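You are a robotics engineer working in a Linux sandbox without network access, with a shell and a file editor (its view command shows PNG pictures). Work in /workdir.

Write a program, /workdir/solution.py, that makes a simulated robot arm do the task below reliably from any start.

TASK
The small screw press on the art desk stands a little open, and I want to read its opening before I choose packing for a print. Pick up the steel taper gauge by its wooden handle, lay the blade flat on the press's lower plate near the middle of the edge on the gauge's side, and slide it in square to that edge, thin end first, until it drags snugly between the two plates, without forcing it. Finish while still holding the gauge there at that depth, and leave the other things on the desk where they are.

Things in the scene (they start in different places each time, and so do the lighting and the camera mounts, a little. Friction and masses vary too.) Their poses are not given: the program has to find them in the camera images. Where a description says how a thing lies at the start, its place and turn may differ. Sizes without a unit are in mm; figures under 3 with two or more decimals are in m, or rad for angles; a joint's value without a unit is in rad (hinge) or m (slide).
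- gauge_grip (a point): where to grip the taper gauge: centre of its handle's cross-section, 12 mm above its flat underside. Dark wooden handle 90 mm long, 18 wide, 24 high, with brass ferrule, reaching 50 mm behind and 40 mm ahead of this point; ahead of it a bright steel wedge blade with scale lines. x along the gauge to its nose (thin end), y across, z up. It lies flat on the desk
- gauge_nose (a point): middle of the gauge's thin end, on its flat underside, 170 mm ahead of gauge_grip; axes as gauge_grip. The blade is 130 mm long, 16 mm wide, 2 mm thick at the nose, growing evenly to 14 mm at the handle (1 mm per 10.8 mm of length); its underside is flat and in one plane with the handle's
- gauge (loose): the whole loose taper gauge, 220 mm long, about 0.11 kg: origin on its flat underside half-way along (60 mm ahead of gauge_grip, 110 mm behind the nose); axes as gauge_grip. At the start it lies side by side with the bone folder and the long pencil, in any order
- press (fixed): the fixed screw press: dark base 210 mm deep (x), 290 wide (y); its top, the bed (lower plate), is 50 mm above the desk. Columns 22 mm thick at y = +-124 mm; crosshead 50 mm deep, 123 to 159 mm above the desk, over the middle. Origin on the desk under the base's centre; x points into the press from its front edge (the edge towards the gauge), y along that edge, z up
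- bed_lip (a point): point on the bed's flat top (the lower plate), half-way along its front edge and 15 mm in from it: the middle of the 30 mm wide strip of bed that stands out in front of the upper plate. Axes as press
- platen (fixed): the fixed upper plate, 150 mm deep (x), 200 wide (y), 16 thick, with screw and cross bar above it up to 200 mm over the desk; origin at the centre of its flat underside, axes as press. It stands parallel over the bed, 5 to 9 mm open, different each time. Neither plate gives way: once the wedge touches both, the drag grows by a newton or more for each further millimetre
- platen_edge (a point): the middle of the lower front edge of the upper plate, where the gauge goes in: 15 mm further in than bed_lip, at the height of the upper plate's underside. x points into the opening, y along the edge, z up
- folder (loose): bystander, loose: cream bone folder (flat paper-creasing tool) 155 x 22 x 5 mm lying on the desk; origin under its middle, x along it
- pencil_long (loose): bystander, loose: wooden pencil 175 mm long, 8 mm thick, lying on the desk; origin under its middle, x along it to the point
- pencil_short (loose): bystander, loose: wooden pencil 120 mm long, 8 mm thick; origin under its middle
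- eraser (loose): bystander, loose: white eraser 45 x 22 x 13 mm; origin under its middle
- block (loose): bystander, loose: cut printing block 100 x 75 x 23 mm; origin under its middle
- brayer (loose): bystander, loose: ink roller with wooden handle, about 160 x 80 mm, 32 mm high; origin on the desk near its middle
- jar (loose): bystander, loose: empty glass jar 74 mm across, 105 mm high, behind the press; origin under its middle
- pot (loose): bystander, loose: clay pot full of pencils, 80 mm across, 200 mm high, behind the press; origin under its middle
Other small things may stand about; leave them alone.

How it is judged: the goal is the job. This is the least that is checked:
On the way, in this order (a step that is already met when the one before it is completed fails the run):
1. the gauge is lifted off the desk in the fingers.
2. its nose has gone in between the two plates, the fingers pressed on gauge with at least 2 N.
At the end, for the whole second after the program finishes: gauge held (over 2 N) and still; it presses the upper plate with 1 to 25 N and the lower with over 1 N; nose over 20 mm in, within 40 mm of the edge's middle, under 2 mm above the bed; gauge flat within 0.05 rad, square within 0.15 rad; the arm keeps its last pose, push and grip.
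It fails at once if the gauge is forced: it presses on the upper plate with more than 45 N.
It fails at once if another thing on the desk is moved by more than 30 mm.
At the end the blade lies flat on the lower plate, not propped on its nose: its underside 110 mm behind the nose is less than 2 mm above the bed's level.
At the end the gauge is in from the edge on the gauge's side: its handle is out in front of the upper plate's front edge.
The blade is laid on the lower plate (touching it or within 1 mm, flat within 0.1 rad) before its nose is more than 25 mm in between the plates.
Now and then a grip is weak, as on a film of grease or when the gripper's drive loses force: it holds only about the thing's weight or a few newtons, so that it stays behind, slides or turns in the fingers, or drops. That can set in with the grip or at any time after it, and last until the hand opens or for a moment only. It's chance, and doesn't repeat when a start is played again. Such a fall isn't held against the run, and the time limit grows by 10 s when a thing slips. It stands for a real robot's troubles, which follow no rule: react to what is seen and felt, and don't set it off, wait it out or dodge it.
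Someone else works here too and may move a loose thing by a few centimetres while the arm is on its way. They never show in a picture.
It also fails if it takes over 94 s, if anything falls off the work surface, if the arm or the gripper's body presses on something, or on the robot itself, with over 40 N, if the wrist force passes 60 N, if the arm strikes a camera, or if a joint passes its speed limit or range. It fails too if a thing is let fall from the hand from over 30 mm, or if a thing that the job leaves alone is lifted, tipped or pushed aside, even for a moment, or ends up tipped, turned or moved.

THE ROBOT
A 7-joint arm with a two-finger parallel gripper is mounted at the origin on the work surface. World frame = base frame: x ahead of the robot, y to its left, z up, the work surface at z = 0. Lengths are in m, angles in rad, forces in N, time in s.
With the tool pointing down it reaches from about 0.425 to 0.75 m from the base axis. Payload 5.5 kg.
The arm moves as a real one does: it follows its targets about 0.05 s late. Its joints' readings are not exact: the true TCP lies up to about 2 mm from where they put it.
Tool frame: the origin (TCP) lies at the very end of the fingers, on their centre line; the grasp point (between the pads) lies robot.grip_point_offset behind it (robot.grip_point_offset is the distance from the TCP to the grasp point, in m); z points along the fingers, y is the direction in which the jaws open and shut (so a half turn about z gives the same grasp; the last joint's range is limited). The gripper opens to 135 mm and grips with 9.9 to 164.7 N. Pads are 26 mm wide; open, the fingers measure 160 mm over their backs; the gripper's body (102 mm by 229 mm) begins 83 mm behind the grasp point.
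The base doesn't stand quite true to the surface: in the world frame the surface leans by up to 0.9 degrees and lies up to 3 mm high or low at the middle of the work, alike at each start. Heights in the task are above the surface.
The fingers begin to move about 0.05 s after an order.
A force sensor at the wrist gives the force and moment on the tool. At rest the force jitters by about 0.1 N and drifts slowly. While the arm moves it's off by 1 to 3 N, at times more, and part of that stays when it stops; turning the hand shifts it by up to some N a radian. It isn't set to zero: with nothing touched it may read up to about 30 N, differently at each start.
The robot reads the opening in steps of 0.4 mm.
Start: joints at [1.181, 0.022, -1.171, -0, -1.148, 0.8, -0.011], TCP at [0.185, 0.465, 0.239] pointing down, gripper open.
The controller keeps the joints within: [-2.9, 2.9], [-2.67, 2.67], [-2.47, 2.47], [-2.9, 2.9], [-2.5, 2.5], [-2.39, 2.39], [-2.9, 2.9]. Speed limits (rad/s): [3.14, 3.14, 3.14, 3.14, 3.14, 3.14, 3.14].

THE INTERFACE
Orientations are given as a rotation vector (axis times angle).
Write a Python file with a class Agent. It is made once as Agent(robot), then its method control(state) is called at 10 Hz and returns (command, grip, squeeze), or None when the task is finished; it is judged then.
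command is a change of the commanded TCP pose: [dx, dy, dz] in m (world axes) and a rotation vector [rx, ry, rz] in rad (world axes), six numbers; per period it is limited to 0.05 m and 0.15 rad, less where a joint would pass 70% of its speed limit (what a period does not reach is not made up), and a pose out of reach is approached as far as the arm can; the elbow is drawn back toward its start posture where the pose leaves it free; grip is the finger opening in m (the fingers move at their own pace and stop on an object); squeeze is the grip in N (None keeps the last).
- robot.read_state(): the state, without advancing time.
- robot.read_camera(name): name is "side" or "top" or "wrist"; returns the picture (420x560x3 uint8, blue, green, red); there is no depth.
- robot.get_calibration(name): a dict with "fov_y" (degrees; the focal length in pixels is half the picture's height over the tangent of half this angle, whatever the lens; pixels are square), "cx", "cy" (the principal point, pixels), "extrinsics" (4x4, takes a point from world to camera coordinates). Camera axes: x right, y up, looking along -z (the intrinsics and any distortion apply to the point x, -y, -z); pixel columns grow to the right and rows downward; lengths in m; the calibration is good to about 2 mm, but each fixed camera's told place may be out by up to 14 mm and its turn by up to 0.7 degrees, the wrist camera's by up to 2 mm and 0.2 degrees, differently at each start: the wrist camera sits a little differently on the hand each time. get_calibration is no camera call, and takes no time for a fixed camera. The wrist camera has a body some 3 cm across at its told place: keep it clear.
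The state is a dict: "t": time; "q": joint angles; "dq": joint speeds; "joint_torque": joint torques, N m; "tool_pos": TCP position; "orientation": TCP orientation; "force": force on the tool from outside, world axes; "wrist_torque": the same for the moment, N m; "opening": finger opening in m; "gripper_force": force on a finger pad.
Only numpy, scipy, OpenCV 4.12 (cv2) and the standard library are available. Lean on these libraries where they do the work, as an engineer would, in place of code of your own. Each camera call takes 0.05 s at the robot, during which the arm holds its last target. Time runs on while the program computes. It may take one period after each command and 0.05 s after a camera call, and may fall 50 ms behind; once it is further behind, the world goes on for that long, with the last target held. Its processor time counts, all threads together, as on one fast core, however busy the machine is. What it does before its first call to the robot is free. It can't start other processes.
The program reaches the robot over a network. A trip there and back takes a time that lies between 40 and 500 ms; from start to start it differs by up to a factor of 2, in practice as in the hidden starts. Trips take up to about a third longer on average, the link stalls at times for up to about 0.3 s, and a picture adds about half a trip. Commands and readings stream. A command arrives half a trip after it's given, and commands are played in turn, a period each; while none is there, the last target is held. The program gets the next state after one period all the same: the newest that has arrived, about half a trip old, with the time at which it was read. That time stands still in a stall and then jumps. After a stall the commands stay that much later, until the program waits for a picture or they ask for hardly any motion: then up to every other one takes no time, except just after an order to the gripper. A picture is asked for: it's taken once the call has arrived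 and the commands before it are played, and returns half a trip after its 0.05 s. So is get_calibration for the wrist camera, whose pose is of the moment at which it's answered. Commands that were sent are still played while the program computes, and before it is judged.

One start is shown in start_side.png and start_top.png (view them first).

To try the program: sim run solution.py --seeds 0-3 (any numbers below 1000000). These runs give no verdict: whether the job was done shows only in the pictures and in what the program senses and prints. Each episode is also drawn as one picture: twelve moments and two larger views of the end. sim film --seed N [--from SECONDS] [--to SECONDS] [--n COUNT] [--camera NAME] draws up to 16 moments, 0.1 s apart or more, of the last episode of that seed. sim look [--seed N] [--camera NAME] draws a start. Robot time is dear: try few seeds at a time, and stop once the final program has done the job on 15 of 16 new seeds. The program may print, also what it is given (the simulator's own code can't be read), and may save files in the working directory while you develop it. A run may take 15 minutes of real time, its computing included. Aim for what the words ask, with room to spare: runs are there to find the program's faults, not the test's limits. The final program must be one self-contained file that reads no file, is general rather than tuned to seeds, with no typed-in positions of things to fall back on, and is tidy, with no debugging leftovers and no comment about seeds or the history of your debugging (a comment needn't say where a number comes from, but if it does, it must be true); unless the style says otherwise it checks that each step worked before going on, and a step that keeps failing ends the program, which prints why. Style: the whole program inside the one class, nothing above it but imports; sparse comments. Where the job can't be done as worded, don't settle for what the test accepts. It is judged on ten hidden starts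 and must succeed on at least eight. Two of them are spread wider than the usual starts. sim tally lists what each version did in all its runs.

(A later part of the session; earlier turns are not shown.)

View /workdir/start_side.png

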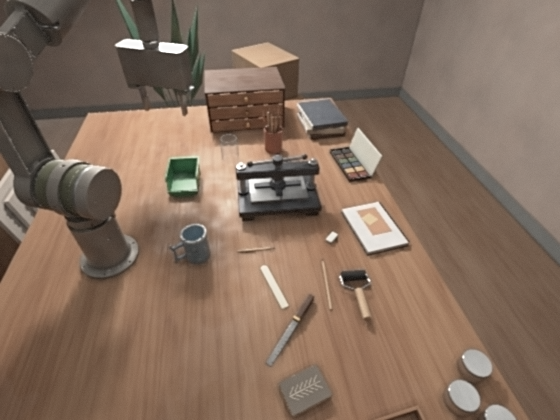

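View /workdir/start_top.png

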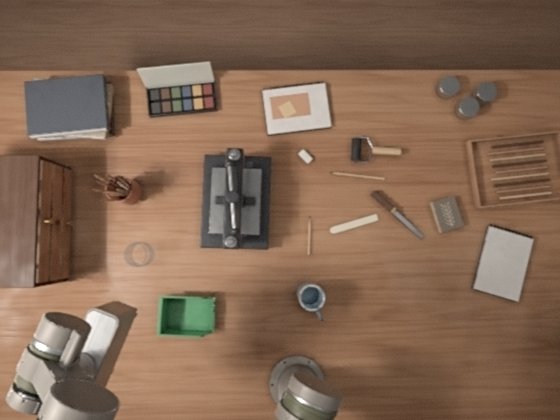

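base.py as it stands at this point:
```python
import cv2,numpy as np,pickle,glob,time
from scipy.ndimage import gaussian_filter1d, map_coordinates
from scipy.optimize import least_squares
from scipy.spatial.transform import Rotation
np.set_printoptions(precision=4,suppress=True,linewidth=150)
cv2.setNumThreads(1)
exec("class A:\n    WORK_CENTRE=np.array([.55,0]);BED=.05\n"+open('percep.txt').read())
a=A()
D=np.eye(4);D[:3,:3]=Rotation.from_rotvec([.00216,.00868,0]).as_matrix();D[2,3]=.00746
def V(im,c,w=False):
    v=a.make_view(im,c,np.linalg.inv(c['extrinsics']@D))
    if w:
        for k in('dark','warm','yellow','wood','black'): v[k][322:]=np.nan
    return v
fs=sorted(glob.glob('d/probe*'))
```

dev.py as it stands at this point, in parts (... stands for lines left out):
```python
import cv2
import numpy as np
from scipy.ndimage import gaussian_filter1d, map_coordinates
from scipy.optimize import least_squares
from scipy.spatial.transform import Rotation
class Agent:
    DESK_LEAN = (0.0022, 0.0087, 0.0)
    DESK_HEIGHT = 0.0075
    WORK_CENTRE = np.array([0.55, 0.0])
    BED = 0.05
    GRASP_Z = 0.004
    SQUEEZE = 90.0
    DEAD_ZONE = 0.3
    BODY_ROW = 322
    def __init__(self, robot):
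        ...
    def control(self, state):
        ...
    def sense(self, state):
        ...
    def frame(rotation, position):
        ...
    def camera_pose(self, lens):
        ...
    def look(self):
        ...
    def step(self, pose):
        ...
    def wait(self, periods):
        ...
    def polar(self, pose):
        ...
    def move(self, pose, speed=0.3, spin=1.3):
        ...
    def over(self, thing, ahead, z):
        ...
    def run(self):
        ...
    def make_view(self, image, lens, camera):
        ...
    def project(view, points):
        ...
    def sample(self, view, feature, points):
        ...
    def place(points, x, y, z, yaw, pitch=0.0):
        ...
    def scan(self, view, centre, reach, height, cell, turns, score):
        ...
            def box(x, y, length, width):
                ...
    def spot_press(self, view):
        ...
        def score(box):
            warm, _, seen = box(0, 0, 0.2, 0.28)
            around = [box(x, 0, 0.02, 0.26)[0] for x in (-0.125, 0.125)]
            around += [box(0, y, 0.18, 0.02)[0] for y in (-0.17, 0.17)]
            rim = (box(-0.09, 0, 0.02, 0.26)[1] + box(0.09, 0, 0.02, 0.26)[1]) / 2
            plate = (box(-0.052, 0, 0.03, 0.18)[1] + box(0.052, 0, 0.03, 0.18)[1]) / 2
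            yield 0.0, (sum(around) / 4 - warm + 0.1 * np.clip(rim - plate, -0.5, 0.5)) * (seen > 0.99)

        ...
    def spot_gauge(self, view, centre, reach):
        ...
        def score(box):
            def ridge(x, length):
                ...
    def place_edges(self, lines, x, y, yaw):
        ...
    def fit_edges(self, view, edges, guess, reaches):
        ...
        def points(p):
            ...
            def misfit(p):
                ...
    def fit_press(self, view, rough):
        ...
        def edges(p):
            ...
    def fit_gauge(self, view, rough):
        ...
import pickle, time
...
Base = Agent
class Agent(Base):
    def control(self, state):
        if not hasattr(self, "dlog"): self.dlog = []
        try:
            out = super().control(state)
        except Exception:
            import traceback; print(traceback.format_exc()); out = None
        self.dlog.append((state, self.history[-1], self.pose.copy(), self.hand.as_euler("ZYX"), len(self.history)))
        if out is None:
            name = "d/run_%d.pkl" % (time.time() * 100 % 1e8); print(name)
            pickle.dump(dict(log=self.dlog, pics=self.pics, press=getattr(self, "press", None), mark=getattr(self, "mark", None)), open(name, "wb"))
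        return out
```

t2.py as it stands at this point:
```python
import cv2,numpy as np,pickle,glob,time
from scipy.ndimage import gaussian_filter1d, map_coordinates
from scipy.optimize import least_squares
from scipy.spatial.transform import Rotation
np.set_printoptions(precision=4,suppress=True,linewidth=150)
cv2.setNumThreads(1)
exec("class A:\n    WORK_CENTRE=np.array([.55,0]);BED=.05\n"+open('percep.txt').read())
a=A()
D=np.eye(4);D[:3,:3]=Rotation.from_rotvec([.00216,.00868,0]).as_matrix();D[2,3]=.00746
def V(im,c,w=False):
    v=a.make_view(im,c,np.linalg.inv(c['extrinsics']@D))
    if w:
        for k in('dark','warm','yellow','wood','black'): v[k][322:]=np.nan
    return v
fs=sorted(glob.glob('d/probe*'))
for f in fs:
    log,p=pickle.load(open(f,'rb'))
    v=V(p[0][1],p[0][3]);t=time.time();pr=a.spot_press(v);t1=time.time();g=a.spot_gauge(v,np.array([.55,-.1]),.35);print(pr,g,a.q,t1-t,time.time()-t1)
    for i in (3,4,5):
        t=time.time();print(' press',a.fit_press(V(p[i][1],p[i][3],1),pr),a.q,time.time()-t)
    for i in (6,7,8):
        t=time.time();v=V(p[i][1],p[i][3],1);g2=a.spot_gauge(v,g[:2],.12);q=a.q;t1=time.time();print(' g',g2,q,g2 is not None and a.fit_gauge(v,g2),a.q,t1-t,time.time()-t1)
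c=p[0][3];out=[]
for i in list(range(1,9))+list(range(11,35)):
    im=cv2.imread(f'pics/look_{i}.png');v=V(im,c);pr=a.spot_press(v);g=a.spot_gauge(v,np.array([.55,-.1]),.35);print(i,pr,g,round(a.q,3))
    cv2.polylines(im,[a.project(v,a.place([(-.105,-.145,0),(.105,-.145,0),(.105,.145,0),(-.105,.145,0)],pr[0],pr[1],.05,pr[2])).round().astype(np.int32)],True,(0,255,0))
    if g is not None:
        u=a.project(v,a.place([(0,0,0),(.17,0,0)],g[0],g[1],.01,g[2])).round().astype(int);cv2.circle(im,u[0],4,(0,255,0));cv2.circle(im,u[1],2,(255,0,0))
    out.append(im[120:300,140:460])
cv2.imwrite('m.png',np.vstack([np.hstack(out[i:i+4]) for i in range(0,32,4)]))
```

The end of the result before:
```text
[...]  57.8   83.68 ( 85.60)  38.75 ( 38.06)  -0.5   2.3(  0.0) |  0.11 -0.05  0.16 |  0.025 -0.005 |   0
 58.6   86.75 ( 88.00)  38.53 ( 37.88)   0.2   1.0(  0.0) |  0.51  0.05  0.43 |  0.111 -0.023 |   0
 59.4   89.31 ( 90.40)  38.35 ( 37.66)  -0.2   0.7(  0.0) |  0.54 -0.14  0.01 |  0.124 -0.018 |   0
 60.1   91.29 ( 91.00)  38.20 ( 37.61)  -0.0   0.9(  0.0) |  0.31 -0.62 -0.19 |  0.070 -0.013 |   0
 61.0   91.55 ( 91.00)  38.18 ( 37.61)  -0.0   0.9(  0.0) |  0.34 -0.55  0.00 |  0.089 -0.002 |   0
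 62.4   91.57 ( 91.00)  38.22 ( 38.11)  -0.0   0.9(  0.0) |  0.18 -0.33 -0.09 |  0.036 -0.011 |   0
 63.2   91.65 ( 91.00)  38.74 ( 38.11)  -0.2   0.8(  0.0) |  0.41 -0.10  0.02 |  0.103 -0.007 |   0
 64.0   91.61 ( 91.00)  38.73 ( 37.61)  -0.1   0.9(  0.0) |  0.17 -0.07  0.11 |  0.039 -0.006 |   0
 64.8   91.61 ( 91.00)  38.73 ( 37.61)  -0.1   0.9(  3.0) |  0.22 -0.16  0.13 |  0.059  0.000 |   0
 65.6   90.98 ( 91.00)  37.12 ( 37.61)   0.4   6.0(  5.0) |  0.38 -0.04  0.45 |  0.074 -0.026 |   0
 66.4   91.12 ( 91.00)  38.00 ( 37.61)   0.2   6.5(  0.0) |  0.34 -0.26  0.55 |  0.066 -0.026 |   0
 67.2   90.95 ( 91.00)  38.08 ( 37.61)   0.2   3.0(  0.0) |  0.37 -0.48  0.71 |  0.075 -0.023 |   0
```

```bash
cd /workdir; python3 -c "import matplotlib" ; cat > t10.py <<'E'
import pickle,numpy as np,sys
np.set_printoptions(precision=1,suppress=True,linewidth=170)
for f,a,b in (('d/run_22462775.pkl',13,16.5),('d/run_22461921.pkl',5.3,9.3),('d/run_22461921.pkl',14.3,18)):
  d=pickle.load(open(f,'rb'));L=d['log']
  print([np.round((p[2]['t']),1).item() for p in d['pics']])
  for i,l in enumerate(L):
    t=l[0]['t']
    if a<t<b and i%2: print('%.2f'%t,l[1][6:]*1e3,(l[1][6:]-L[i-5][2][:3])*1e3,l[0]['dq']*1e3,l[0]['joint_torque'][:3])
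E
python3 t10.py
```

```text
[5.2, 7.7, 9.5, 11.7, 12.9, 15.6, 17.0, 62.0]
13.12 [ 600.  -185.    25.3] [ 1.  -0.4  1.3] [-0.4 -1.7  0.1 -1.   0.7  0.9  1. ] [  9.1 -94.5  41.8]
13.38 [ 597.1 -184.1   27.5] [-2.   0.6 -1.2] [  0.5 -32.6  78.4  -0.6 -51.1 114.5   0.1] [   8.6 -103.7   65.8]
13.55 [ 597.9 -184.4   49. ] [-1.1  0.3 -4.2] [  0.4 -71.6 204.5  -0.7 -59.  184.7   0.1] [  8.2 -92.1  55.6]
13.77 [ 599.1 -184.8   69.3] [ 0.1 -0.1  0.3] [ -0.1 -25.3  40.9  -0.5 -16.1  44.8  -0. ] [ 12.4 -93.9  53.7]
13.98 [ 593.2 -171.3   72.9] [-0.8 -0.7  3.9] [ 178.8 -233.4 -289.1   -0.1 -111.3 -165.3  114.3] [ 17.3 -99.6  23.3]
14.18 [ 579.1 -136.5   71.7] [-0.6 -0.8  2.7] [ 298.6 -386.3 -430.4    0.3 -168.8 -212.6  191.3] [ 14.4 -95.8  24. ]
14.34 [ 566.8 -111.1   71.7] [  9.9 -20.2   2.7] [ 196.8 -283.9 -342.2    2.1  -57.9 -187.3  137.9] [  29.2 -107.    20.1]
14.56 [539.5 -64.3  71.2] [ 11.2 -17.8   2.2] [ 367.2 -468.9 -481.9   -0.6 -199.9 -217.8  237. ] [ 10.9 -85.2  24.6]
14.78 [507.7 -21.4  71.3] [  8.5 -11.5   2.3] [ 320.2 -415.1 -403.1   -0.  -179.2 -166.9  207.1] [ 10.8 -78.4  24.6]
14.97 [466.7  23.   69.6] [-9.6  8.7  0.6] [ 218.3 -288.  -269.9   -0.2 -120.  -108.2  140.3] [ 10.3 -72.1  24.7]
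15.80 [466.7  23.8  69.6] [-0.5  0.7  0.6] [ 1.   0.1  2.3  6.1  0.9 -0.5 -0.3] [  7.2 -64.3  25.4]
15.93 [466.7  23.9  69.6] [-0.5  0.8  0.6] [ 0.5 -0.1  0.2  1.  -0.9 -0.   0. ] [  6.8 -63.5  25.4]
16.22 [467.5  27.6  69.7] [-3.  -8.   3.1] [141.1  11.3   7.3   0.5  50.1   4.1 140.1] [15.9 -2.7 40. ]
[5.3, 9.2, 10.9, 12.9, 13.9, 17.9, 19.1, 45.3]
5.46 [596.   46.3 170.7] [ 0.4 -0.3  0.7] [ 0.  -0.4 -2.  -0.3 -2.3 -1.  -1. ] [ -2.7 -88.   25.7]
5.67 [595.9  46.3 170.6] [ 0.3 -0.3  0.6] [   0.7   -0.3   -0.    -0.5   -1.2   -1.2 -154. ] [ -8.9 -85.   27.2]
5.87 [596.   44.1 170.6] [ 0.  -0.5  0.6] [ -38.6    0.1   -0.1   -0.5    0.3   -0.7 -348. ] [-11.  -74.2  33.1]
6.07 [596.4  38.  170.6] [-0.6 -1.1  0.6] [ -67.1    0.3   -0.4   -0.5    0.2    1.  -611.5] [-11.8 -56.7  42.8]
6.26 [596.8  30.8 170.6] [-1.8  0.4  0.6] [ -86.7    0.4    0.1   -0.9   -0.4    1.1 -767. ] [-12.2 -38.2  52.8]
6.47 [598.1  18.9 171.4] [-2.4 -0.3  1.4] [-105.3   18.4   23.9    0.3   -0.6    1.  -970. ] [-12.  -21.7  56.7]
6.67 [599.9   4.7 171.1] [-2.5 -1.   1.1] [ -121.     25.4    25.6     0.5     1.3     0.9 -1106. ] [-11.8 -22.9  57.5]
6.88 [602.8 -11.1 171.1] [-1.4 -1.8  1.1] [ -131.2    27.9    31.      0.4    11.7    -1.2 -1196.6] [-11.7 -23.2  57.6]
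7.06 [605.2 -25.5 171.1] [-0.5  0.1  1.1] [ -136.7    29.     31.3    -0.6    14.      0.2 -1240.9] [-11.8 -23.5  57.7]
7.23 [605.8 -40.2 171.2] [-1.   2.2  1.2] [ -137.6    30.6    32.1     0.2    14.9    15.  -1254.7] [-11.6 -23.7  57.6]
7.47 [606.5 -59.9 171.2] [-0.9 -0.6  1.2] [ -135.4    29.5    32.9    -0.     14.3    18.3 -1227.6] [-11.5 -24.   57.7]
7.66 [606.6 -75.6 171.2] [-0.9  0.1  1.2] [ -128.6    28.3    30.7    -0.3    14.1    16.9 -1167.7] [-11.4 -24.2  57.7]
7.87 [606.4 -91.1 171.2] [-0.9  0.1  1.2] [-106.1   24.    27.4   -0.2   11.1   15.6 -928.5] [-12.5 -24.4  57.7]
8.07 [ 605.8 -104.5  171.2] [-0.9  0.4  1.2] [-101.    23.3   24.7   -0.2   11.7   14.5 -911. ] [-11.1 -24.8  57.7]
8.28 [ 605.1 -116.1  171.2] [-0.9  0.6  1.2] [ -80.6   18.9   20.3   -0.8   10.4   13.  -740. ] [-11.  -25.   57.6]
8.46 [ 604.5 -124.3  171.2] [-0.8  1.4  1.2] [ -61.2   14.4   16.1   -0.8    7.3   10.5 -559.7] [-10.6 -25.2  57.7]
8.63 [ 604.6 -133.4  170.5] [-0.1 -1.9  0.5] [ -38.     9.    10.4    0.1    3.6    4.6 -355.6] [-11.  -25.3  57.6]
[5.3, 9.2, 10.9, 12.9, 13.9, 17.9, 19.1, 45.3]
14.31 [ 644.6 -118.9   24.5] [0.1 0.8 0.5] [  0.6  -3.2  32.1  -0.9 -12.2  38.3   0.5] [ -11.3 -110.8   62.6]
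14.51 [ 644.5 -118.9   41. ] [-0.   0.8  1.2] [ -1.  -63.2 188.6  -0.5 -55.5 183.1  -0.5] [ -11.5 -101.6   61. ]
14.73 [ 645.3 -119.    67.6] [0.7 0.7 3.3] [  0.2 -20.3  87.2   1.  -19.2  81.5   0.1] [-11.5 -93.1  55.1]
14.93 [ 645.1 -119.    70.5] [0.6 0.6 1.5] [ -0.5  -1.9   2.9  -1.    0.8  -1.4 256.1] [ -9.1 -97.7  51.2]
15.10 [ 645.  -119.    70.8] [ 1.  -0.2  1.8] [  0.5 -17.8  -0.3   0.5 -15.6   1.9 472.1] [ -4.  -99.1  42.1]
15.32 [ 644.8 -118.9   73.2] [ 1.5 -1.7  4.2] [ -0.6 -21.1  -0.6  -0.3  -9.1   0.8 774.3] [  5.3 -99.   25.9]
15.52 [ 642.7 -118.3   73.8] [ 0.5 -3.3  4.8] [ 12.3 -25.2 -30.2   0.1 -11.    0.4 975.2] [ 11.9 -98.7  26.9]
15.72 [ 639.8 -115.4   73.8] [-1.1 -2.9  4.8] [  18.5  -29.4  -35.    -0.8  -11.9    0.4 1133.6] [ 11.3 -98.3  27. ]
15.93 [ 638.3 -112.3   73.8] [-1.1 -2.8  4.8] [  21.8  -30.8  -36.9    1.   -12.6  -18.4 1228.9] [ 11.3 -97.9  26.8]
16.05 [ 637.2 -110.3   73.8] [-0.5 -3.8  4.8] [  23.4  -31.6  -36.5   -0.2  -14.5  -20.6 1261.5] [ 11.3 -97.8  26.8]
16.26 [ 635.6 -106.9   73.8] [-0.5 -3.5  4.8] [  21.   -32.1  -36.7    0.   -14.8  -21.3 1272. ] [ 11.2 -97.4  26.8]
16.52 [ 633.5 -102.8   73.8] [-0.9 -2.4  4.8] [  22.1  -28.3  -32.9    0.5  -13.2  -18.7 1204.3] [ 11.1 -96.9  26.7]
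16.73 [631.9 -99.7  73.8] [-0.9 -2.2  4.8] [  18.5  -25.4  -29.4   -0.8  -12.4  -15.5 1085.5] [ 11.3 -96.6  26.9]
16.93 [630.5 -97.2  73.8] [-0.9 -2.2  4.8] [ 15.4 -22.  -23.9   1.  -11.6 -12.8 918.2] [ 11.3 -96.3  26.8]
17.10 [629.6 -95.4  73.8] [-0.7 -2.4  4.8] [ 12.6 -18.2 -19.4  -0.4  -9.8 -11.6 756.3] [ 11.  -95.9  26.9]
17.28 [628.8 -93.9  73.8] [-0.6 -2.4  4.8] [  9.5 -12.8 -15.3  -0.2  -6.1  -8.  541.5] [ 11.1 -95.8  26.9]
Traceback (most recent call last):
  File "<string>", line 1, in <module>
    import matplotlib
ModuleNotFoundError: No module named 'matplotlib'
```

```bash
cd /workdir; cat > solution.py <<'E'
import cv2
import numpy as np
from scipy.ndimage import gaussian_filter1d, map_coordinates
from scipy.optimize import least_squares, minimize
from scipy.spatial.transform import Rotation


class Agent:
    """Slides the taper gauge into the press until it drags.

    A pose is (x, y, z, yaw, pitch) in the desk's frame, pitch positive nose down. The gauge's
    origin is on its underside, below the grip point. Its seat is (slide, drop, pitch) in the
    fingers, and its depth is how far its nose is past the upper plate's edge.
    """

    # The desk as the arm's base sees it, measured by touch.
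    DESK_LEAN = (0.0022, 0.0087, 0.0)
    DESK_HEIGHT = 0.0075

    WORK_CENTRE = np.array([0.55, -0.05])
    DEAD_ZONE = 0.3  # the hand cannot head within this angle of straight outward
    FINGER_ROW, BODY_ROW = 245, 322  # where the gripper begins in the wrist picture

    BED, BED_EDGE, PLATEN_EDGE = 0.05, -0.105, -0.075
    NOSE, TAPER, PIVOT = 0.17, 12 / 130, 0.015
    GRASP_HEIGHT, CARRY_HEIGHT = 0.004, 0.068
    STAGING, LANDING, FIRST_CONTACT, DEEPEST = -0.043, -0.019, 0.025, 0.084
    FIRM, GENTLE, LOOSE = 90.0, 25.0, 10.0
    SNUG, TIGHT = 3.8, 8.5

    def __init__(self, robot):
        cv2.setNumThreads(1)
        self.robot = robot
        self.desk = Rotation.from_rotvec(self.DESK_LEAN)
        self.grip, self.squeeze = 0.135, self.FIRM
        self.state = self.flat_view = None
        self.readings, self.surveys = [], []
        self.free_depth = self.FIRST_CONTACT
        self.script = self.run()

    def control(self, state):
        self.sense(state)
        try:
            command = next(self.script, None)
        except RuntimeError as reason:
            print(f"Giving up: {reason}")
            return None
        return None if command is None else (command, self.grip, self.squeeze)

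    # The job

    def run(self):
        self.pose, self.turn = self.pose_of(self.hand), Rotation.from_matrix(self.hand[:3, :3])
        self.lens = self.robot.get_calibration("wrist")
        self.mount = np.linalg.inv(self.hand) @ self.camera_pose(self.lens)
        yield from self.find_press()
        for _ in range(6):
            trouble = yield from self.pick()
            for stage in (self.lift, self.carry, self.lay, self.feed):
                trouble = trouble or (yield from stage())
            if not trouble:
                print(f"Snug at {1000 * self.depth():.0f} mm with {self.felt(3)[:, 0].mean():.1f} N of drag: "
                      f"the press is about {2 + 1000 * self.depth() * self.TAPER:.1f} mm open.")
                return
            print(f"At {self.state['t']:.0f} s: {trouble}; taking the gauge afresh.")
            yield from self.let_go()
        raise RuntimeError(trouble)

    def find_press(self):
        top = self.top_view()
        presses, gauges = self.spot_press(top), self.spot_gauge(top, self.WORK_CENTRE, 0.4)
        if not presses or not gauges:
            raise RuntimeError("the top camera does not show both press and gauge")
        rough, self.gauge = presses[0], gauges[0]
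        if (np.linalg.inv(self.matrix(rough)) @ self.matrix(self.gauge))[0, 3] > 0:
            rough[3] += np.pi
        for ahead in (-0.175, -0.15, -0.2):
            yield from self.move(self.shifted(rough, ahead, 0.24))
            view = yield from self.look()
            self.press = self.fit_press(view, rough)
            if self.press is not None:
                self.surveys.append((view, self.gauge))
                return
        raise RuntimeError("the press's edges cannot be made out")

    def find_gauge(self):
        """Look for the gauge where it was last seen, then wherever the top camera suggests."""
        if (yield from self.search(self.gauge)):
            return
        yield from self.move(np.r_[self.pose[:2], 0.25, self.pose[3], 0])
        yield from self.move(np.array([0.18, 0.46, 0.25, -2.0, 0]))
        for guess in self.spot_gauge(self.top_view(), self.WORK_CENTRE, 0.4)[:2]:
            yield from self.move(np.r_[guess[:2], 0.25, guess[3], 0])
            if (yield from self.search(guess)):
                return
        raise RuntimeError("the gauge cannot be found lying on its flat side")

    def search(self, guess):
        above = self.shifted(guess * [1, 1, 0, 1, 0], 0.04, 0.17)
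        yield from self.move(above)
        self.grip = 0.135
        view = yield from self.look()
        guesses = self.spot_gauge(view, above[:2], 0.2)
        guesses += [self.shifted(g, 0.21, 0) + [0, 0, 0, np.pi, 0] for g in guesses]
        if self.over_bed(guess):
            guesses.insert(0, guess)
        for guess in guesses:
            if self.over_bed(guess):
                guess = np.r_[guess[:2], self.BED - 0.02, guess[3], -0.15]
            gauge = self.fit_gauge(view, guess)
            if gauge is not None:
                self.gauge = gauge
                self.surveys.append((view, gauge))
                return True
        return False

    def hover(self):
        """Bring the open fingers just over the handle and measure the gauge from there."""
        for _ in range(3):
            on_press = self.over_bed(self.gauge)
            aim = np.r_[self.gauge[:2], on_press * self.BED + 0.048, self.gauge[3], 0]
            yield from self.move(aim)
            view = yield from self.look()
            gauge = self.fit_gauge(view, self.gauge)
            if gauge is None:
                return False
            if self.flat_view is not None:
                gauge = self.fit_height(view, gauge)
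            self.gauge = gauge
            if np.linalg.norm(gauge[:2] - aim[:2]) < 0.012:
                return True
        return False

    def pick(self):
        for _ in range(3):
            yield from self.find_gauge()
            self.grip = 0.05
            if (yield from self.hover()):
                break
        else:
            raise RuntimeError("the gauge cannot be measured from close by")
        grasp = self.shifted(self.gauge, 0, self.GRASP_HEIGHT)
        twist = self.twist_to_reach(self.gauge)
        grasp[3] += twist
        self.grip, self.squeeze = 0.034 + 0.03 * abs(twist), self.FIRM
        if twist:
            yield from self.move(np.r_[self.pose[:3], grasp[3], 0])
            yield from self.wait(3)
        yield from self.move(grasp, speed=0.06)
        yield from self.wait(3)
        self.grip = 0.0
        yield from self.wait(4)
        view = yield from self.look()
        if not self.holding():
            return "the fingers missed the handle"
        if self.flat_view is None:
            flat = self.fit_gauge(view, self.pose * [1, 1, 0, 1, 0])
            if flat is None:
                return "the gauge is not lying between the fingers"
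            self.flat_view, self.flat_pose = view, self.matrix(flat)
            self.mounting = np.linalg.inv(self.hand) @ self.flat_pose
        return self.read_seat(view) or (None if self.firm() else "the grip is weak")

    def twist_to_reach(self, gauge):
        """The turn that the closing fingers must give a gauge that points into the dead zone."""
        heading = (gauge[3] - np.arctan2(gauge[1], gauge[0]) + np.pi) % (2 * np.pi) - np.pi
        if abs(heading) >= self.DEAD_ZONE:
            return 0.0
        twists = [t for t in (self.DEAD_ZONE - heading, -self.DEAD_ZONE - heading) if abs(t) < 0.42]
        return min(twists, key=lambda t: sum(self.clutter(gauge + [0, 0, 0, t * u, 0]) for u in (0.5, 1)) + abs(t))

    def lift(self):
        if self.over_bed(self.gauge):
            yield from self.withdraw()
            return (yield from self.check_seat())
        before = self.seat
        yield from self.move(self.pose + [0, 0, 0.016, 0, 0])
        trouble = yield from self.check_seat()
        return trouble or ("the gauge slipped on lifting" if self.slipped(before) else None)

    def withdraw(self):
        """Level the gauge on the bed and draw it out, with a grip light enough to let it turn."""
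        self.squeeze = self.GENTLE
        level = np.r_[self.gauge[:2], self.BED + 0.0005, self.gauge[3], 0]
        yield from self.move(self.hand_for(level), speed=0.04)
        yield from self.move(self.hand_for(self.shifted(level, min(-0.008 - self.depth_of(level), 0), 0)), speed=0.06)
        self.squeeze = self.FIRM
        yield from self.move(self.hand_for(self.at(self.STAGING, self.CARRY_HEIGHT)))

    def carry(self):
        if self.gauge[2] < self.CARRY_HEIGHT - 0.01:
            yield from self.move(self.hand_for(np.r_[self.gauge[:2], self.CARRY_HEIGHT, self.gauge[3], 0]),
                                 guard=self.firm)
        for depth, height in ((self.STAGING, self.CARRY_HEIGHT), (self.LANDING, self.BED + 0.004)):
            for _ in range(3):
                before = self.seat
                yield from self.move(self.hand_for(self.at(depth, height)), guard=self.firm, swing_wide=True,
                                     speed=0.25 if depth == self.STAGING else 0.04)
                trouble = yield from self.check_seat()
                if trouble:
                    return trouble
                if np.any(np.abs(self.seat) > [0.012, 0.008, 0.25]):
                    return "the gauge slipped far in the fingers"
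                if not self.slipped(before) and abs(self.depth() - depth) < 0.008:
                    break
            else:
                return "the gauge keeps turning in the fingers"
        return None

    def lay(self):
        """Lower the blade until it touches the bed, and start it sliding at that height."""
        yield from self.move(self.hand_for(self.at(self.LANDING, self.BED + 0.003)))
        yield from self.wait(9)
        self.zero = np.mean(self.readings[-3:], axis=0)
        offset, level = self.hand[2, 3] - self.pose[2], self.pose[2] - 0.003
        while self.pose[2] > level - 0.005:
            _, lift, moment, height = self.felt(2).T
            if np.all((moment < -0.12) & (lift > 0.3) | (lift > 2)):
                level = np.mean(height + np.clip(lift, 0, 4) / 3000) - offset
                break
            yield self.step(self.pose - [0, 0, 0.0002 * self.fresh, 0, 0])
        else:
            # A weak grip lets the nose ride on the bed unfelt, and the blade can still go in.
            before = self.seat
            trouble = self.read_seat((yield from self.look()))
            if trouble or self.seat[2] > before[2] - 0.012:
                return trouble or "the blade did not meet the bed"
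            self.seat = before
        yield self.step(np.r_[self.pose[:2], level + 0.0018, self.pose[3:]])
        yield from self.wait(4)
        for _ in range(20):
            yield self.step(self.along(0.0006, -0.0019 / 20))
        return None

    def feed(self):
        """Slide the gauge in by stretches, checking after each, until it drags snugly."""
        free_drag = drag = 0.0
        yield from self.push(self.free_depth, 0.007, 3.0)
        start, ticks = self.hand[:3, 3], 0
        for _ in range(25):
            before, last_drag = self.seat, drag
            trouble = self.read_seat((yield from self.look()))
            if trouble:
                return trouble
            slide, drop, pitch = self.seat - before
            if abs(drop + 0.06 * pitch) > 0.002:
                return "the gauge sagged in the fingers"
            self.seat = before + [slide, 0, 0]
            yield from self.wait(2)
            drag, lift = self.felt(3)[:, :2].mean(0) - [free_drag, 0]
            wedged = slide < -0.0012 or drag > self.SNUG
            if wedged and self.depth() < self.FIRST_CONTACT - 0.002:
                return "the nose caught on its way in"
            if slide < -0.0012 or wedged and not self.firm():
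                print(f"At {self.state['t']:.0f} s: the grip gave way on the wedged gauge; gripping it again.")
                trouble = yield from self.regrip()
                if trouble:
                    return trouble
                free_drag, drag = 0.0, 1.0
            elif drag > self.TIGHT:
                yield from self.move(self.along(-0.005), speed=0.01)
                yield from self.wait(6)
                yield from self.push(self.depth() + 0.006, 0.0008, free_drag + self.SNUG, ignore=10)
                continue
            elif wedged and abs(lift) > 4:
                yield from self.move(self.along(0, np.sign(lift) * 0.0006))
                continue
            elif wedged:
                return None
            elif self.depth() > self.DEEPEST - 0.001:
                return "the gauge met nothing within the press's range"
            elif np.linalg.norm(self.hand[:3, 3] - start) > 0.002 and drag < max(last_drag + 0.5, 0.8):
                free_drag, drag = free_drag + drag, 0.0
                self.free_depth = max(self.free_depth, self.depth() - 0.005)
            start = self.hand[:3, 3]
            if drag >= 1.0:
                yield from self.push(self.depth() + 0.004, 0.0008, free_drag + self.SNUG)
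            else:
                yield from self.push(self.depth() + 0.015, 0.0018, free_drag + 1.5)
        return "the drag does not settle"

    def push(self, depth, speed, enough, ignore=0):
        """Advance to a depth or a drag, easing the height so that the blade rides lightly."""
        while self.depth() < min(depth, self.DEEPEST) and self.holding():
            drag, lift = self.felt(2)[:, :2].T
            if drag.min() > enough:
                return
            ease = 0.00002 * (lift.mean() - np.clip(lift.mean(), -1.2, 1.2))
            yield self.step(self.along(0.1 * speed * self.fresh, ease * self.fresh))

    def regrip(self):
        """Take the handle again while the plates hold the blade."""
        self.grip = 0.032
        yield from self.wait(4)
        yield from self.move(self.along(self.seat[0] - 0.002))
        yield from self.move(self.along(0.002), speed=0.006)
        yield from self.wait(9)
        self.zero = np.mean(self.readings[-3:], axis=0)
        self.grip = 0.0
        yield from self.wait(4)
        return self.read_seat((yield from self.look()))

    def let_go(self):
        """Open the fingers where the gauge is supported, and rise clear of it."""
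        if self.holding() and self.pose[2] > 0.012 and self.depth_in_slot(self.gauge) < 0.012:
            if self.over_bed(self.gauge):
                yield from self.move(self.hand_for(self.at(self.STAGING, self.BED + 0.004)), speed=0.05)
                self.read_seat((yield from self.look()))
            yield from self.set_down()
        self.grip = 0.036
        yield from self.wait(4)
        yield from self.move(self.pose + [0, 0, 0.05, 0, 0])

    def set_down(self):
        """Lower the handle about the nose onto the clearest patch of desk."""
        nose = self.shifted(self.gauge, self.NOSE, 0)
        options = {turn: self.shifted(np.r_[nose[:2], 0, nose[3] + turn, 0], -self.NOSE, 0)
                   for turn in np.linspace(-0.6, 0.6, 9)}

        def cost(turn):
            spot = options[turn]
            awkward = not 0.41 < np.hypot(*spot[:2]) < 0.76 or self.in_press(spot)[0] > self.BED_EDGE - 0.06
            return self.clutter(spot) + abs(turn) + 100 * awkward

        spot = options[min(options, key=cost)]
        self.squeeze = self.LOOSE
        if abs(spot[3] - nose[3]) > 0.01:
            swung = np.r_[spot[:2], self.pose[2], spot[3], 0]
            yield from self.move(self.shifted(swung, self.NOSE * (1 - np.cos(self.gauge[4])), 0), speed=0.12)
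        held_low = np.clip(self.seat[1], 0, 0.02) if self.flat_view else 0
        yield from self.move(spot + [0, 0, 0.011 + held_low, 0, 0], speed=0.08)
        self.gauge = spot

    # The gauge in the hand

    def holding(self):
        return 0.013 < self.state["opening"] < 0.023

    def firm(self):
        return self.holding() and self.state["gripper_force"] > 0.6 * self.GENTLE

    def check_seat(self):
        trouble = self.read_seat((yield from self.look()))
        return trouble or (None if self.firm() else "the grip is weak")

    def read_seat(self, view):
        """Update the seat and the gauge's pose from a picture; names the trouble, if any."""
        base = self.hand @ self.mounting
        self.gauge = self.pose_of(base)
        if not self.holding():
            return "the gauge fell out of the fingers"
        grid = np.mgrid[-0.022:0.016:0.0008, 0:1, -0.15:0.6:0.015].reshape(3, -1).T
        seat = self.match_marks(view, base, grid, 200)
        if seat is None:
            return "the gauge's scale cannot be seen in the hand"
        self.seat, self.gauge = seat, self.pose_of(base @ self.seat_matrix(seat))
        return None

    def slipped(self, before):
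        slide, drop, pitch = self.seat - before
        return abs(slide) > 0.0015 or abs(drop + self.NOSE * pitch) > 0.003

    def seat_matrix(self, seat):
        return self.matrix([seat[0], 0, self.PIVOT - seat[1], 0, seat[2]]) @ self.matrix([0, 0, -self.PIVOT, 0, 0])

    def hand_for(self, gauge):
        return self.pose_of(self.matrix(gauge) @ np.linalg.inv(self.mounting @ self.seat_matrix(self.seat)))

    def depth(self):
        """The depth that the commands so far give the held gauge."""
        return self.depth_of(self.pose_of(self.matrix(self.pose) @ self.mounting @ self.seat_matrix(self.seat)))

    # Geometry

    @staticmethod
    def matrix(pose):
        matrix = np.eye(4)
        matrix[:3, :3], matrix[:3, 3] = Rotation.from_euler("ZY", pose[3:]).as_matrix(), pose[:3]
        return matrix

    @staticmethod
    def pose_of(matrix):
        return np.r_[matrix[:3, 3], np.arctan2(matrix[1, 0], matrix[0, 0]), -np.arcsin(matrix[2, 0])]

    @staticmethod
    def apply(matrix, points):
        return points @ matrix[:3, :3].T + matrix[:3, 3]

    def shifted(self, pose, ahead, up):
        return np.r_[self.apply(self.matrix(pose), np.array([ahead, 0, up])), pose[3:]]

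    def at(self, depth, height):
        return self.shifted(self.press, self.PLATEN_EDGE + depth - self.NOSE, height)

    def along(self, ahead, up=0.0):
        return self.pose + [ahead * np.cos(self.press[3]), ahead * np.sin(self.press[3]), up, 0, 0]

    def in_press(self, pose):
        return self.apply(np.linalg.inv(self.matrix(self.press)), pose[:3])

    def depth_of(self, gauge):
        return self.in_press(self.shifted(gauge, self.NOSE, 0))[0] - self.PLATEN_EDGE

    def over_bed(self, gauge):
        x, y, _ = self.in_press(self.shifted(gauge, self.NOSE, 0))
        return x > self.BED_EDGE + 0.003 and abs(y) < 0.145

    def depth_in_slot(self, gauge):
        return max(self.depth_of(gauge), 0) if self.over_bed(gauge) else 0

    # Motion and touch

    def sense(self, state):
        self.fresh = self.state is None or state["t"] > self.state["t"]
        self.state, to_desk = state, self.desk.inv()
        upright = to_desk * Rotation.from_rotvec(state["orientation"]) * Rotation.from_euler("x", np.pi)
        self.hand = np.eye(4)
        self.hand[:3, :3] = upright.as_matrix()
        self.hand[:3, 3] = to_desk.apply(np.subtract(state["tool_pos"], [0, 0, self.DESK_HEIGHT]))
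        if self.fresh:
            self.readings.append(np.r_[to_desk.apply(state["force"]), to_desk.apply(state["wrist_torque"]),
                                       self.hand[2, 3]])

    def felt(self, count):
        """The last readings as rows of (drag, lift, pitching moment, hand height)."""
        readings = np.array(self.readings[-count:])
        load, axes = readings - self.zero, self.matrix(self.press)[:3, :3]
        return np.c_[-load[:, :3] @ axes[:, 0], load[:, 2], load[:, 3:6] @ axes[:, 1], readings[:, 6]]

    def step(self, pose):
        turn = Rotation.from_euler("ZY", pose[3:])
        command = np.r_[self.desk.apply(pose[:3] - self.pose[:3]),
                        self.desk.apply((turn * self.turn.inv()).as_rotvec())]
        self.pose, self.turn = pose, turn
        return command

    def wait(self, periods):
        for _ in range(periods):
            yield np.zeros(6)

    def move(self, pose, speed=0.3, guard=None, swing_wide=False):
        """Move smoothly around the base, turning the hand the way its last joint allows."""
        def polar(pose):
            azimuth = np.arctan2(pose[1], pose[0])
            heading = np.clip((pose[3] - azimuth) % (2 * np.pi), self.DEAD_ZONE, 2 * np.pi - self.DEAD_ZONE)
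            return np.array([np.hypot(pose[0], pose[1]), azimuth, pose[2], heading, pose[4]])

        start, change = polar(self.pose), polar(pose) - polar(self.pose)
        bulge = 0.0
        if swing_wide and abs(change[3]) > 0.5:
            # The nose must not sweep over the things that stand near the arm's base.
            u = np.linspace(0.2, 0.8, 13)
            nose = abs(start[0] + change[0] * u + self.NOSE * np.exp(1j * (start[3] + change[3] * u)))
            bulge = np.clip(np.max((0.39 - nose) / np.sin(np.pi * u)), 0, 0.15)
        length = np.linalg.norm(change[:3] * [1, start[0], 1]) + 2 * bulge
        angle = max(abs(change[3]), abs(change[3] + change[1]), 2.5 * abs(change[4]))
        periods = int(np.ceil(15 * max(length / speed, 1.6 * np.sqrt(length), angle / 1.3, 0.05)))
        for u in np.arange(1, periods + 1) / periods:
            if guard and not guard():
                return
            u = u * u * (3 - 2 * u)
            radius, azimuth, z, heading, pitch = start + change * u
            radius += bulge * np.sin(np.pi * u)
            yield self.step(np.array([radius * np.cos(azimuth), radius * np.sin(azimuth), z, azimuth + heading, pitch]))

    # Pictures

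    def camera_pose(self, lens):
        desk = np.eye(4)
        desk[:3, :3], desk[2, 3] = self.desk.as_matrix(), self.DESK_HEIGHT
        return np.linalg.inv(lens["extrinsics"] @ desk)

    def top_view(self):
        lens = self.robot.get_calibration("top")
        return self.make_view(self.robot.read_camera("top"), lens, self.camera_pose(lens))

    def look(self):
        yield from self.wait(2)
        image = self.robot.read_camera("wrist")
        self.sense(self.robot.read_state())
        turn = Rotation.from_matrix(self.hand[:3, :3])
        if np.linalg.norm(self.hand[:3, 3] - self.pose[:3]) > 0.012 or (turn * self.turn.inv()).magnitude() > 0.04:
            self.pose, self.turn = self.pose_of(self.hand), turn
        return self.make_view(image, self.lens, self.hand @ self.mount, self.BODY_ROW)

    def make_view(self, image, lens, camera, rows=None):
        """Feature maps of a picture, with the matrix that projects desk points into it."""
        focal = image.shape[0] / 2 / np.tan(np.radians(lens["fov_y"]) / 2)
        inner = np.array([[focal, 0, -lens["cx"]], [0, -focal, -lens["cy"]], [0, 0, -1]])
        blue, green, red = cv2.split(cv2.GaussianBlur(image[:rows].astype(np.float32), (0, 0), 0.6))
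        total = blue + green + red + 15
        dark = -np.log(total)
        wood_tint = np.percentile((blue / (red + 1))[::4, ::4], 25)
        streaks = cv2.blur(dark, (7, 1))
        lines = cv2.GaussianBlur(streaks, (1, 0), 0, sigmaY=0.8) - cv2.GaussianBlur(streaks, (1, 0), 0, sigmaY=3)
        shading = cv2.GaussianBlur(dark[:self.FINGER_ROW], (0, 0), 1.5)
        return {"projection": inner @ np.linalg.inv(camera)[:3], "dark": dark, "black": -green,
                "warm": (red - blue) / total, "wood": wood_tint * red - blue, "yellow": green - blue,
                "lines": np.clip(lines, -0.1, 0.1),
                "busy": cv2.Sobel(shading, -1, 1, 0) ** 2 + cv2.Sobel(shading, -1, 0, 1) ** 2}

    def project(self, view, points):
        pixels = self.apply(view["projection"], points)
        return pixels[..., :2] / pixels[..., 2:]

    def sample(self, view, feature, points):
        """A feature's values at points in the desk's frame; nan where they are out of sight."""
        pixels = self.project(view, points)
        return map_coordinates(view[feature], [pixels[..., 1], pixels[..., 0]], order=1, cval=np.nan)

    def clutter(self, gauge):
        """How much the survey pictures show on the desk under and around a gauge at this pose."""
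        footprint = np.mgrid[-0.055:0.18:0.003, -0.02:0.021:0.004, 0:1].reshape(3, -1).T
        points = self.apply(self.matrix(gauge * [1, 1, 0, 1, 0]), footprint)
        busy = np.full(len(points), 0.05)
        for view, lying in self.surveys:
            x, y, _ = self.apply(np.linalg.inv(self.matrix(lying)), points).T
            seen = np.where((abs(x - 0.06) < 0.12) & (abs(y) < 0.021), 0, self.sample(view, "busy", points))
            busy = np.where(np.isnan(seen), busy, seen)
        return 100 * np.minimum(busy, 0.3).mean()

    def scan(self, view, centre, reach, height, cell, score):
        """Places and headings at which a pattern of boxes fits a level plane, as (score, pose), best first."""
        size, margin = round(2 * (reach + 0.11) / cell), round(0.11 / cell)
        stack = np.dstack([view["warm"], view["dark"], np.ones_like(view["dark"])])
        peaks = []
        for yaw in np.linspace(0, np.pi, 48, endpoint=False):
            plane = self.matrix([*centre, height, yaw, 0]) @ np.array(
                [[cell, 0, -reach - 0.11], [0, cell, -reach - 0.11], [0, 0, 0], [0, 0, 1]])
            flat = cv2.warpPerspective(stack, view["projection"] @ plane, (size, size),
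                                       flags=cv2.INTER_LINEAR | cv2.WARP_INVERSE_MAP)
            means = {}

            def box(x, y, length, width):
                """Mean warmth, darkness and visibility in a box at this offset from each place."""
                if (length, width) not in means:
                    kernel = (round(length / cell) | 1, round(width / cell) | 1)
                    means[length, width] = np.array(cv2.split(cv2.blur(flat, kernel)))
                row, column = margin + round(y / cell), margin + round(x / cell)
                return means[length, width][:, row:row + size - 2 * margin, column:column + size - 2 * margin]

            for turn, values in score(box):
                _, peak, _, (column, row) = cv2.minMaxLoc(values)
                peaks.append((peak, np.r_[(plane @ [column + margin, row + margin, 1])[:2], 0, yaw + turn, 0]))
        distinct = []
        for peak, pose in sorted(peaks, key=lambda p: -p[0]):
            if all(np.linalg.norm(pose[:2] - other[:2]) > 0.04 for _, other in distinct):
                distinct.append((peak, pose))
        return distinct

    def spot_press(self, view):
        """Rough poses of the press: a grey slab with a dark rim, on warm wood."""
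        def score(box):
            warm, _, seen = box(0, 0, 0.2, 0.28)
            rim = (box(-0.09, 0, 0.02, 0.26) + box(0.09, 0, 0.02, 0.26)) / 2
            plate = (box(-0.052, 0, 0.03, 0.18) + box(0.052, 0, 0.03, 0.18)) / 2
            surround = 0.25 * (0.22 * 0.3 * 0 + 1) * 0
            yield 0.0, (0.2 - warm + 0.1 * np.clip(rim[1] - plate[1], -0.5, 0.5)) * (seen > 0.99)

        return [pose for peak, pose in self.scan(view, self.WORK_CENTRE, 0.5, 0.055, 0.005, score) if peak > 0.08]

    def spot_gauge(self, view, centre, reach):
        """Rough poses of the gauge: a grey bar in line with a dark one."""
        def score(box):
            grey, dark = {}, {}
            for x in (-0.085, -0.045, 0.0, 0.045, 0.085):
                mid, left, right = (box(x, y, 0.04, 0.008) for y in (0, -0.018, 0.018))
                seen = left[2] + mid[2] + right[2] > 2.97
                grey[x] = (np.minimum(left[0], right[0]) - mid[0]) * seen
                dark[x] = (mid[1] - (left[1] + right[1]) / 2) * seen
            for sign in (1, -1):
                blade = [grey[sign * x] for x in (0.0, 0.045, 0.085)]
                steel = (np.minimum.reduce(blade) + sum(blade) / 3) / 2
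                handle = sum(0.1 * np.minimum(dark[-sign * x], 0.3) - 0.25 * np.maximum(grey[-sign * x] - 0.06, 0)
                             for x in (0.045, 0.085))
                yield (1 - sign) * np.pi / 2, steel + np.minimum(handle, steel)

        found = self.scan(view, centre, reach, 0.012, 0.003, score)[:3]
        return [self.shifted(pose, -0.06, 0) for peak, pose in found if peak > 0.05]

    def fit_edges(self, view, edges, guess, reaches):
        """Fit a model to the picture; gives its parameters and the share of each edge that was found.

        edges(p) gives a pose and its lines: (feature, least step, start, end, way the feature rises).
        """
        def points(p):
            pose, lines = edges(p)
            return self.apply(self.matrix(pose), np.array([np.linspace(line[2], line[3], 16) for line in lines]))

        def misfit(p):
            return ((self.project(view, points(p)) - hits) * normals).sum(-1)

        p = guess = np.array(guess, float)
        for reach in reaches:
            offsets = np.arange(-reach - 0.002, reach + 0.002, 0.0002)
            pose, lines = edges(p)
            hits, normals, found = [], [], []
            for (feature, step, _, _, rise), line in zip(lines, points(p)):
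                rise = self.matrix(pose)[:3, :3] @ rise
                profiles = self.sample(view, feature, line[:, None] + offsets[:, None] * rise)
                slopes = np.nan_to_num(gaussian_filter1d(profiles, 3, order=1), nan=-1)
                hits.append(self.project(view, line + offsets[slopes.argmax(1), None] * rise))
                found.append(slopes.max(1) > step / 20)
                along = np.diff(self.project(view, line[[0, -1]]), axis=0)
                normals.append(along[:, ::-1] * [1, -1] / np.linalg.norm(along))
            found = np.array(found)
            p = least_squares(lambda p: np.r_[misfit(p)[found], p - guess], p, loss="cauchy",
                              f_scale=max(0.5, 150 * reach), max_nfev=12).x
        return p, (found & (abs(misfit(p)) < 2.5)).mean(1)

    def fit_press(self, view, rough):
        """The press's pose from the outlines of its two plates, or None."""
        def edges(p, count=6):
            x, y, yaw, bevel, top = p
            lines = []
            for feature, step, front, half, z in (("warm", 0.04, self.BED_EDGE + bevel, 0.145 - bevel, self.BED),
                                                  ("black", 8, self.PLATEN_EDGE, 0.1, top)):
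                lines.append((feature, step, (front, 0.01 - half, z), (front, half - 0.01, z), (-1, 0, 0)))
                lines += [(feature, step, (front + 0.004, side * half, z), (-0.04, side * half, z), (0, side, 0))
                          for side in (-1, 1)]
            return np.array([x, y, 0, yaw, 0]), lines[:count]

        p, _ = self.fit_edges(view, lambda p: edges(p, 3), [*rough[[0, 1, 3]], 0.002, 0.073], (0.035, 0.012))
        p, found = self.fit_edges(view, edges, p, (0.005, 0.003))
        self.dbg_press = p, found
        return edges(p)[0] if found[0] > 0.5 and found.mean() > 0.5 and abs(p[3]) < 0.008 else None

    def visible_length(self, gauge):
        return np.clip(self.NOSE - self.depth_in_slot(gauge) - 0.008, 0.08, 0.142)

    def fit_gauge(self, view, rough):
        """The gauge's pose at the given height and pitch, from its blade's sides and its ferrule, or None."""
        end = self.visible_length(rough)
        lines = [("wood", 8, (0.048, side * 0.008, 0.013), (end, side * 0.008, self.thickness(end)), (0, side, 0))
                 for side in (-1, 1)]
        lines.append(("yellow", 10, (0.032, -0.006, 0.024), (0.032, 0.006, 0.024), (1, 0, 0)))

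        def edges(p):
            return np.array([p[0], p[1], rough[2], p[2], rough[4]]), lines

        p, found = self.fit_edges(view, edges, rough[[0, 1, 3]], (0.012, 0.005, 0.003))
        gauge = edges(p)[0]
        handle, ferrule, blade = (
            np.mean(self.sample(view, "yellow", self.apply(self.matrix(gauge), np.array([[x, y, z] for y in (-0.004, 0, 0.004)]))))
            for x, z in ((0.024, 0.024), (0.036, 0.024), (0.056, 0.012)))
        self.dbg_gauge = found, handle, ferrule, blade
        return gauge if found.min() > 0.5 and ferrule > max(handle, blade) + 10 else None

    def fit_height(self, view, gauge):
        """The pose of a gauge that may have come to rest on the press or on some other thing."""
        base = self.matrix(gauge)
        grid = np.mgrid[-0.012:0.012:0.0008, -0.026:0.026:0.0015, -0.2:0.21:0.1].reshape(3, -1).T
        seat = self.match_marks(view, base, grid, 0)
        if seat is not None:
            gauge = self.pose_of(base @ self.seat_matrix(seat))
        if self.over_bed(gauge):
            gauge[2] = np.clip(gauge[2], 0.01, self.BED)
            gauge[4] = np.arctan2(gauge[2] - self.BED, self.BED_EDGE - self.in_press(gauge)[0])
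        elif gauge[2] < 0.004:
            gauge[[2, 4]] = 0
        return gauge

    def thickness(self, x):
        return 0.002 + (self.NOSE - x) * self.TAPER

    def marks(self, view, base, seats, length):
        """Profiles of the scale and the ferrule, were the gauge displaced from base by each seat."""
        slide, drop, pitch = np.atleast_2d(seats).T[:, :, None]
        blade, ferrule = np.arange(0.048, length, 0.0005), np.arange(0.02, 0.046, 0.0005)
        for feature, x, z in (("lines", blade, self.thickness(blade)), ("yellow", ferrule, 0.024)):
            z = z - self.PIVOT
            points = np.stack(np.broadcast_arrays(slide + x * np.cos(pitch) + z * np.sin(pitch), 0.003,
                                                  self.PIVOT - drop + z * np.cos(pitch) - x * np.sin(pitch)), -1)
            profiles = np.nan_to_num(self.sample(view, feature, self.apply(base, points)))
            profiles -= profiles.mean(1, keepdims=True)
            yield profiles / (np.linalg.norm(profiles, axis=1, keepdims=True) + 1e-6)

    def match_marks(self, view, base, grid, stiffness):
        """The seat at which the marks look as they did in the first, flat grip, or None."""
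        length = self.visible_length(self.pose_of(base))
        scale, ferrule = (m[0] for m in self.marks(self.flat_view, self.flat_pose, np.zeros(3), length))

        def likeness(seats):
            scales, ferrules = self.marks(view, base, seats, length)
            return 0.6 * scales @ scale + 0.4 * ferrules @ ferrule

        start = grid[likeness(grid).argmax()]
        best = minimize(lambda seat: stiffness * seat[1] ** 2 - likeness(seat)[0], start, method="Nelder-Mead",
                        options={"initial_simplex": np.vstack([start, start + np.diag([0.0005, 0.002, 0.01])]),
                                 "xatol": 1e-4, "fatol": 1e-4})
        self.dbg_seat = best.x, -best.fun
        return best.x if -best.fun > 0.6 else None
E
python3 - <<'E'
s=open('/workdir/solution.py').read()
a=s.index("            rim = (box(-0.09"); b=s.index("        return [pose for peak, pose in self.scan(view, self.WORK_CENTRE, 0.5")
s=s[:a]+'''            around = sum(box(side * 0.125, 0, 0.02, 0.26) + box(0, side * 0.17, 0.18, 0.02) for side in (-1, 1)) / 4
            rim_over_plate = sum(box(side * 0.09, 0, 0.02, 0.26) - box(side * 0.052, 0, 0.03, 0.18)
                                 for side in (-1, 1)) / 2
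            yield 0.0, (around[0] - warm + 0.1 * np.clip(rim_over_plate[1], -0.5, 0.5)) * (seen > 0.99)

'''+s[b:]
s=s.replace("def scan(self, view, centre, reach, height, cell, score):","def scan(self, view, centre, reach, extent, height, cell, score):")
s=s.replace("round(2 * (reach + 0.11) / cell), round(0.11 / cell)","round(2 * (reach + extent) / cell), round(extent / cell)").replace("-reach - 0.11","-reach - extent")
s=s.replace("self.WORK_CENTRE, 0.5, 0.055","self.WORK_CENTRE, 0.48, 0.19, 0.055").replace("centre, reach, 0.012, 0.003","centre, reach, 0.11, 0.012, 0.003")
s=s.replace(", ignore=10","").replace(", ignore=0","").replace("start, ticks = self.hand[:3, 3], 0","start = self.hand[:3, 3]")
open('/workdir/solution.py','w').write(s)
E
cat > wrap.txt <<'E'


import pickle, time
np.set_printoptions(precision=4, suppress=True, linewidth=170)
Base = Agent
class Agent(Base):
    dlog = None
    def control(self, state):
        if self.dlog is None: self.dlog, self.pics, self.zeros = [], [], []
        try:
            out = super().control(state)
        except Exception:
            import traceback; print(traceback.format_exc()); out = None
        out = self.inject(out)
        self.dlog.append((state, self.readings[-1], self.pose.copy(), self.pose_of(self.hand), getattr(self, "zero", None)))
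        if out is None:
            name = "d/run_%d.pkl" % (time.time() * 100 % 1e8); print(name)
            pickle.dump(dict(log=self.dlog, pics=self.pics, press=getattr(self, "press", None)), open(name, "wb"))
        return out
    def inject(self, out): return out
    def make_view(self, image, lens, camera, rows=None):
        self.pics.append((image, (lens, camera, rows), self.state, self.hand))
        return super().make_view(image, lens, camera, rows)
    def fit_edges(self, view, edges, guess, reaches):
        r = super().fit_edges(view, edges, guess, reaches)
        if len(reaches) == 3 or reaches[0] < .01: print("  %.1f fit" % self.state["t"], r[0], r[1].round(1))
        return r
    def match_marks(self, *a):
        r = super().match_marks(*a)
        print("  %.1f seat" % self.state["t"], None if r is None else (r * 1e3).round(1), getattr(self, "dbg_seat", [0, 0])[1].__round__(2), "grip %.0f" % self.state["gripper_force"],
              "" if not hasattr(self, "zero") else "felt %s depth %.1f" % (self.felt(1)[0].round(2)[:3], self.depth() * 1e3))
        return r
    def lay(self):
        r = yield from super().lay()
        print("  %.1f laid at" % self.state["t"], round(1e3 * (self.pose[2] - self.hand_for(self.at(0, self.BED))[2]), 2))
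        return r
E
cat > t11.py <<'E'
import cv2,numpy as np,pickle,glob,time
from solution import Agent
a=Agent(None);np.set_printoptions(precision=3,suppress=True)
log,p=pickle.load(open(sorted(glob.glob('d/probe*'))[1],'rb'));c=p[0][3]
for i in list(range(1,9))+list(range(11,35)):
    t=time.time();v=a.make_view(cv2.imread(f'pics/look_{i}.png'),c,a.camera_pose(c));P=a.spot_press(v);G=a.spot_gauge(v,a.WORK_CENTRE,.4);print(i,len(P),P[0][[0,1,3]],len(G),G[0][[0,1,3]],round(time.time()-t,2))
E
OMP_NUM_THREADS=1 python3 t11.py
```

```text
1 3 [0.549 0.313 1.309] 3 [ 0.612 -0.191  1.309] 0.45
2 3 [0.569 0.188 1.767] 3 [ 0.64  -0.123  4.189] 0.44
3 2 [0.595 0.274 1.309] 3 [ 0.532 -0.179  4.32 ] 0.43
4 5 [0.495 0.24  1.571] 3 [ 0.482 -0.316  1.44 ] 0.41
5 4 [0.521 0.248 1.309] 3 [ 0.481 -0.158  5.432] 0.41
6 4 [0.486 0.231 1.44 ] 3 [ 0.527 -0.156  4.581] 0.42
7 5 [0.567 0.195 1.44 ] 3 [ 0.47  -0.295  0.196] 0.44
8 6 [0.482 0.275 1.374] 3 [ 0.539 -0.36   1.44 ] 0.41
11 2 [0.609 0.154 1.702] 3 [ 0.473 -0.171  6.218] 0.41
12 4 [0.517 0.122 1.702] 3 [ 0.623 -0.181  1.505] 0.42
13 3 [0.614 0.172 1.374] 3 [ 0.535 -0.254  1.44 ] 0.4
14 2 [0.507 0.158 1.309] 3 [ 0.544 -0.22   2.094] 0.43
15 4 [0.517 0.171 1.374] 3 [ 0.505 -0.161  0.   ] 0.43
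16 4 [0.589 0.207 1.44 ] 3 [ 0.44  -0.188  4.909] 0.42
17 6 [0.581 0.171 1.702] 3 [ 0.583 -0.35   2.683] 0.41
18 4 [0.589 0.307 1.309] 3 [ 0.59  -0.213  3.927] 0.43
19 6 [0.538 0.151 1.505] 3 [ 0.641 -0.182  2.814] 0.42
20 4 [0.563 0.155 1.505] 3 [ 0.536 -0.245  4.581] 0.41
21 4 [0.656 0.248 1.309] 3 [ 0.445 -0.305  0.   ] 0.42
22 3 [0.465 0.14  1.374] 3 [ 0.474 -0.143  5.367] 0.42
23 2 [0.64  0.295 1.571] 3 [ 0.62  -0.16   4.778] 0.42
24 4 [0.465 0.14  1.374] 3 [ 0.548 -0.083  5.105] 0.42
25 5 [0.558 0.216 1.636] 3 [ 0.655 -0.129  4.254] 0.41
26 4 [0.682 0.251 1.309] 3 [ 0.615 -0.139  4.516] 0.41
27 3 [0.534 0.171 1.505] 3 [ 0.345 -0.389  1.44 ] 0.42
28 3 [0.553 0.15  1.505] 3 [ 0.545 -0.122  5.694] 0.42
29 3 [0.534 0.199 1.636] 3 [ 0.667 -0.166  2.16 ] 0.42
30 3 [0.514 0.101 1.44 ] 3 [ 0.617 -0.239  4.451] 0.41
31 3 [0.568 0.173 1.309] 3 [ 0.512 -0.116  4.974] 0.41
32 2 [0.55  0.106 1.44 ] 3 [ 0.608 -0.106  4.974] 0.42
33 6 [0.553 0.216 1.636] 3 [ 0.43  -0.293  1.571] 0.42
34 3 [0.65  0.249 1.505] 3 [ 0.598 -0.288  2.487] 0.42
```

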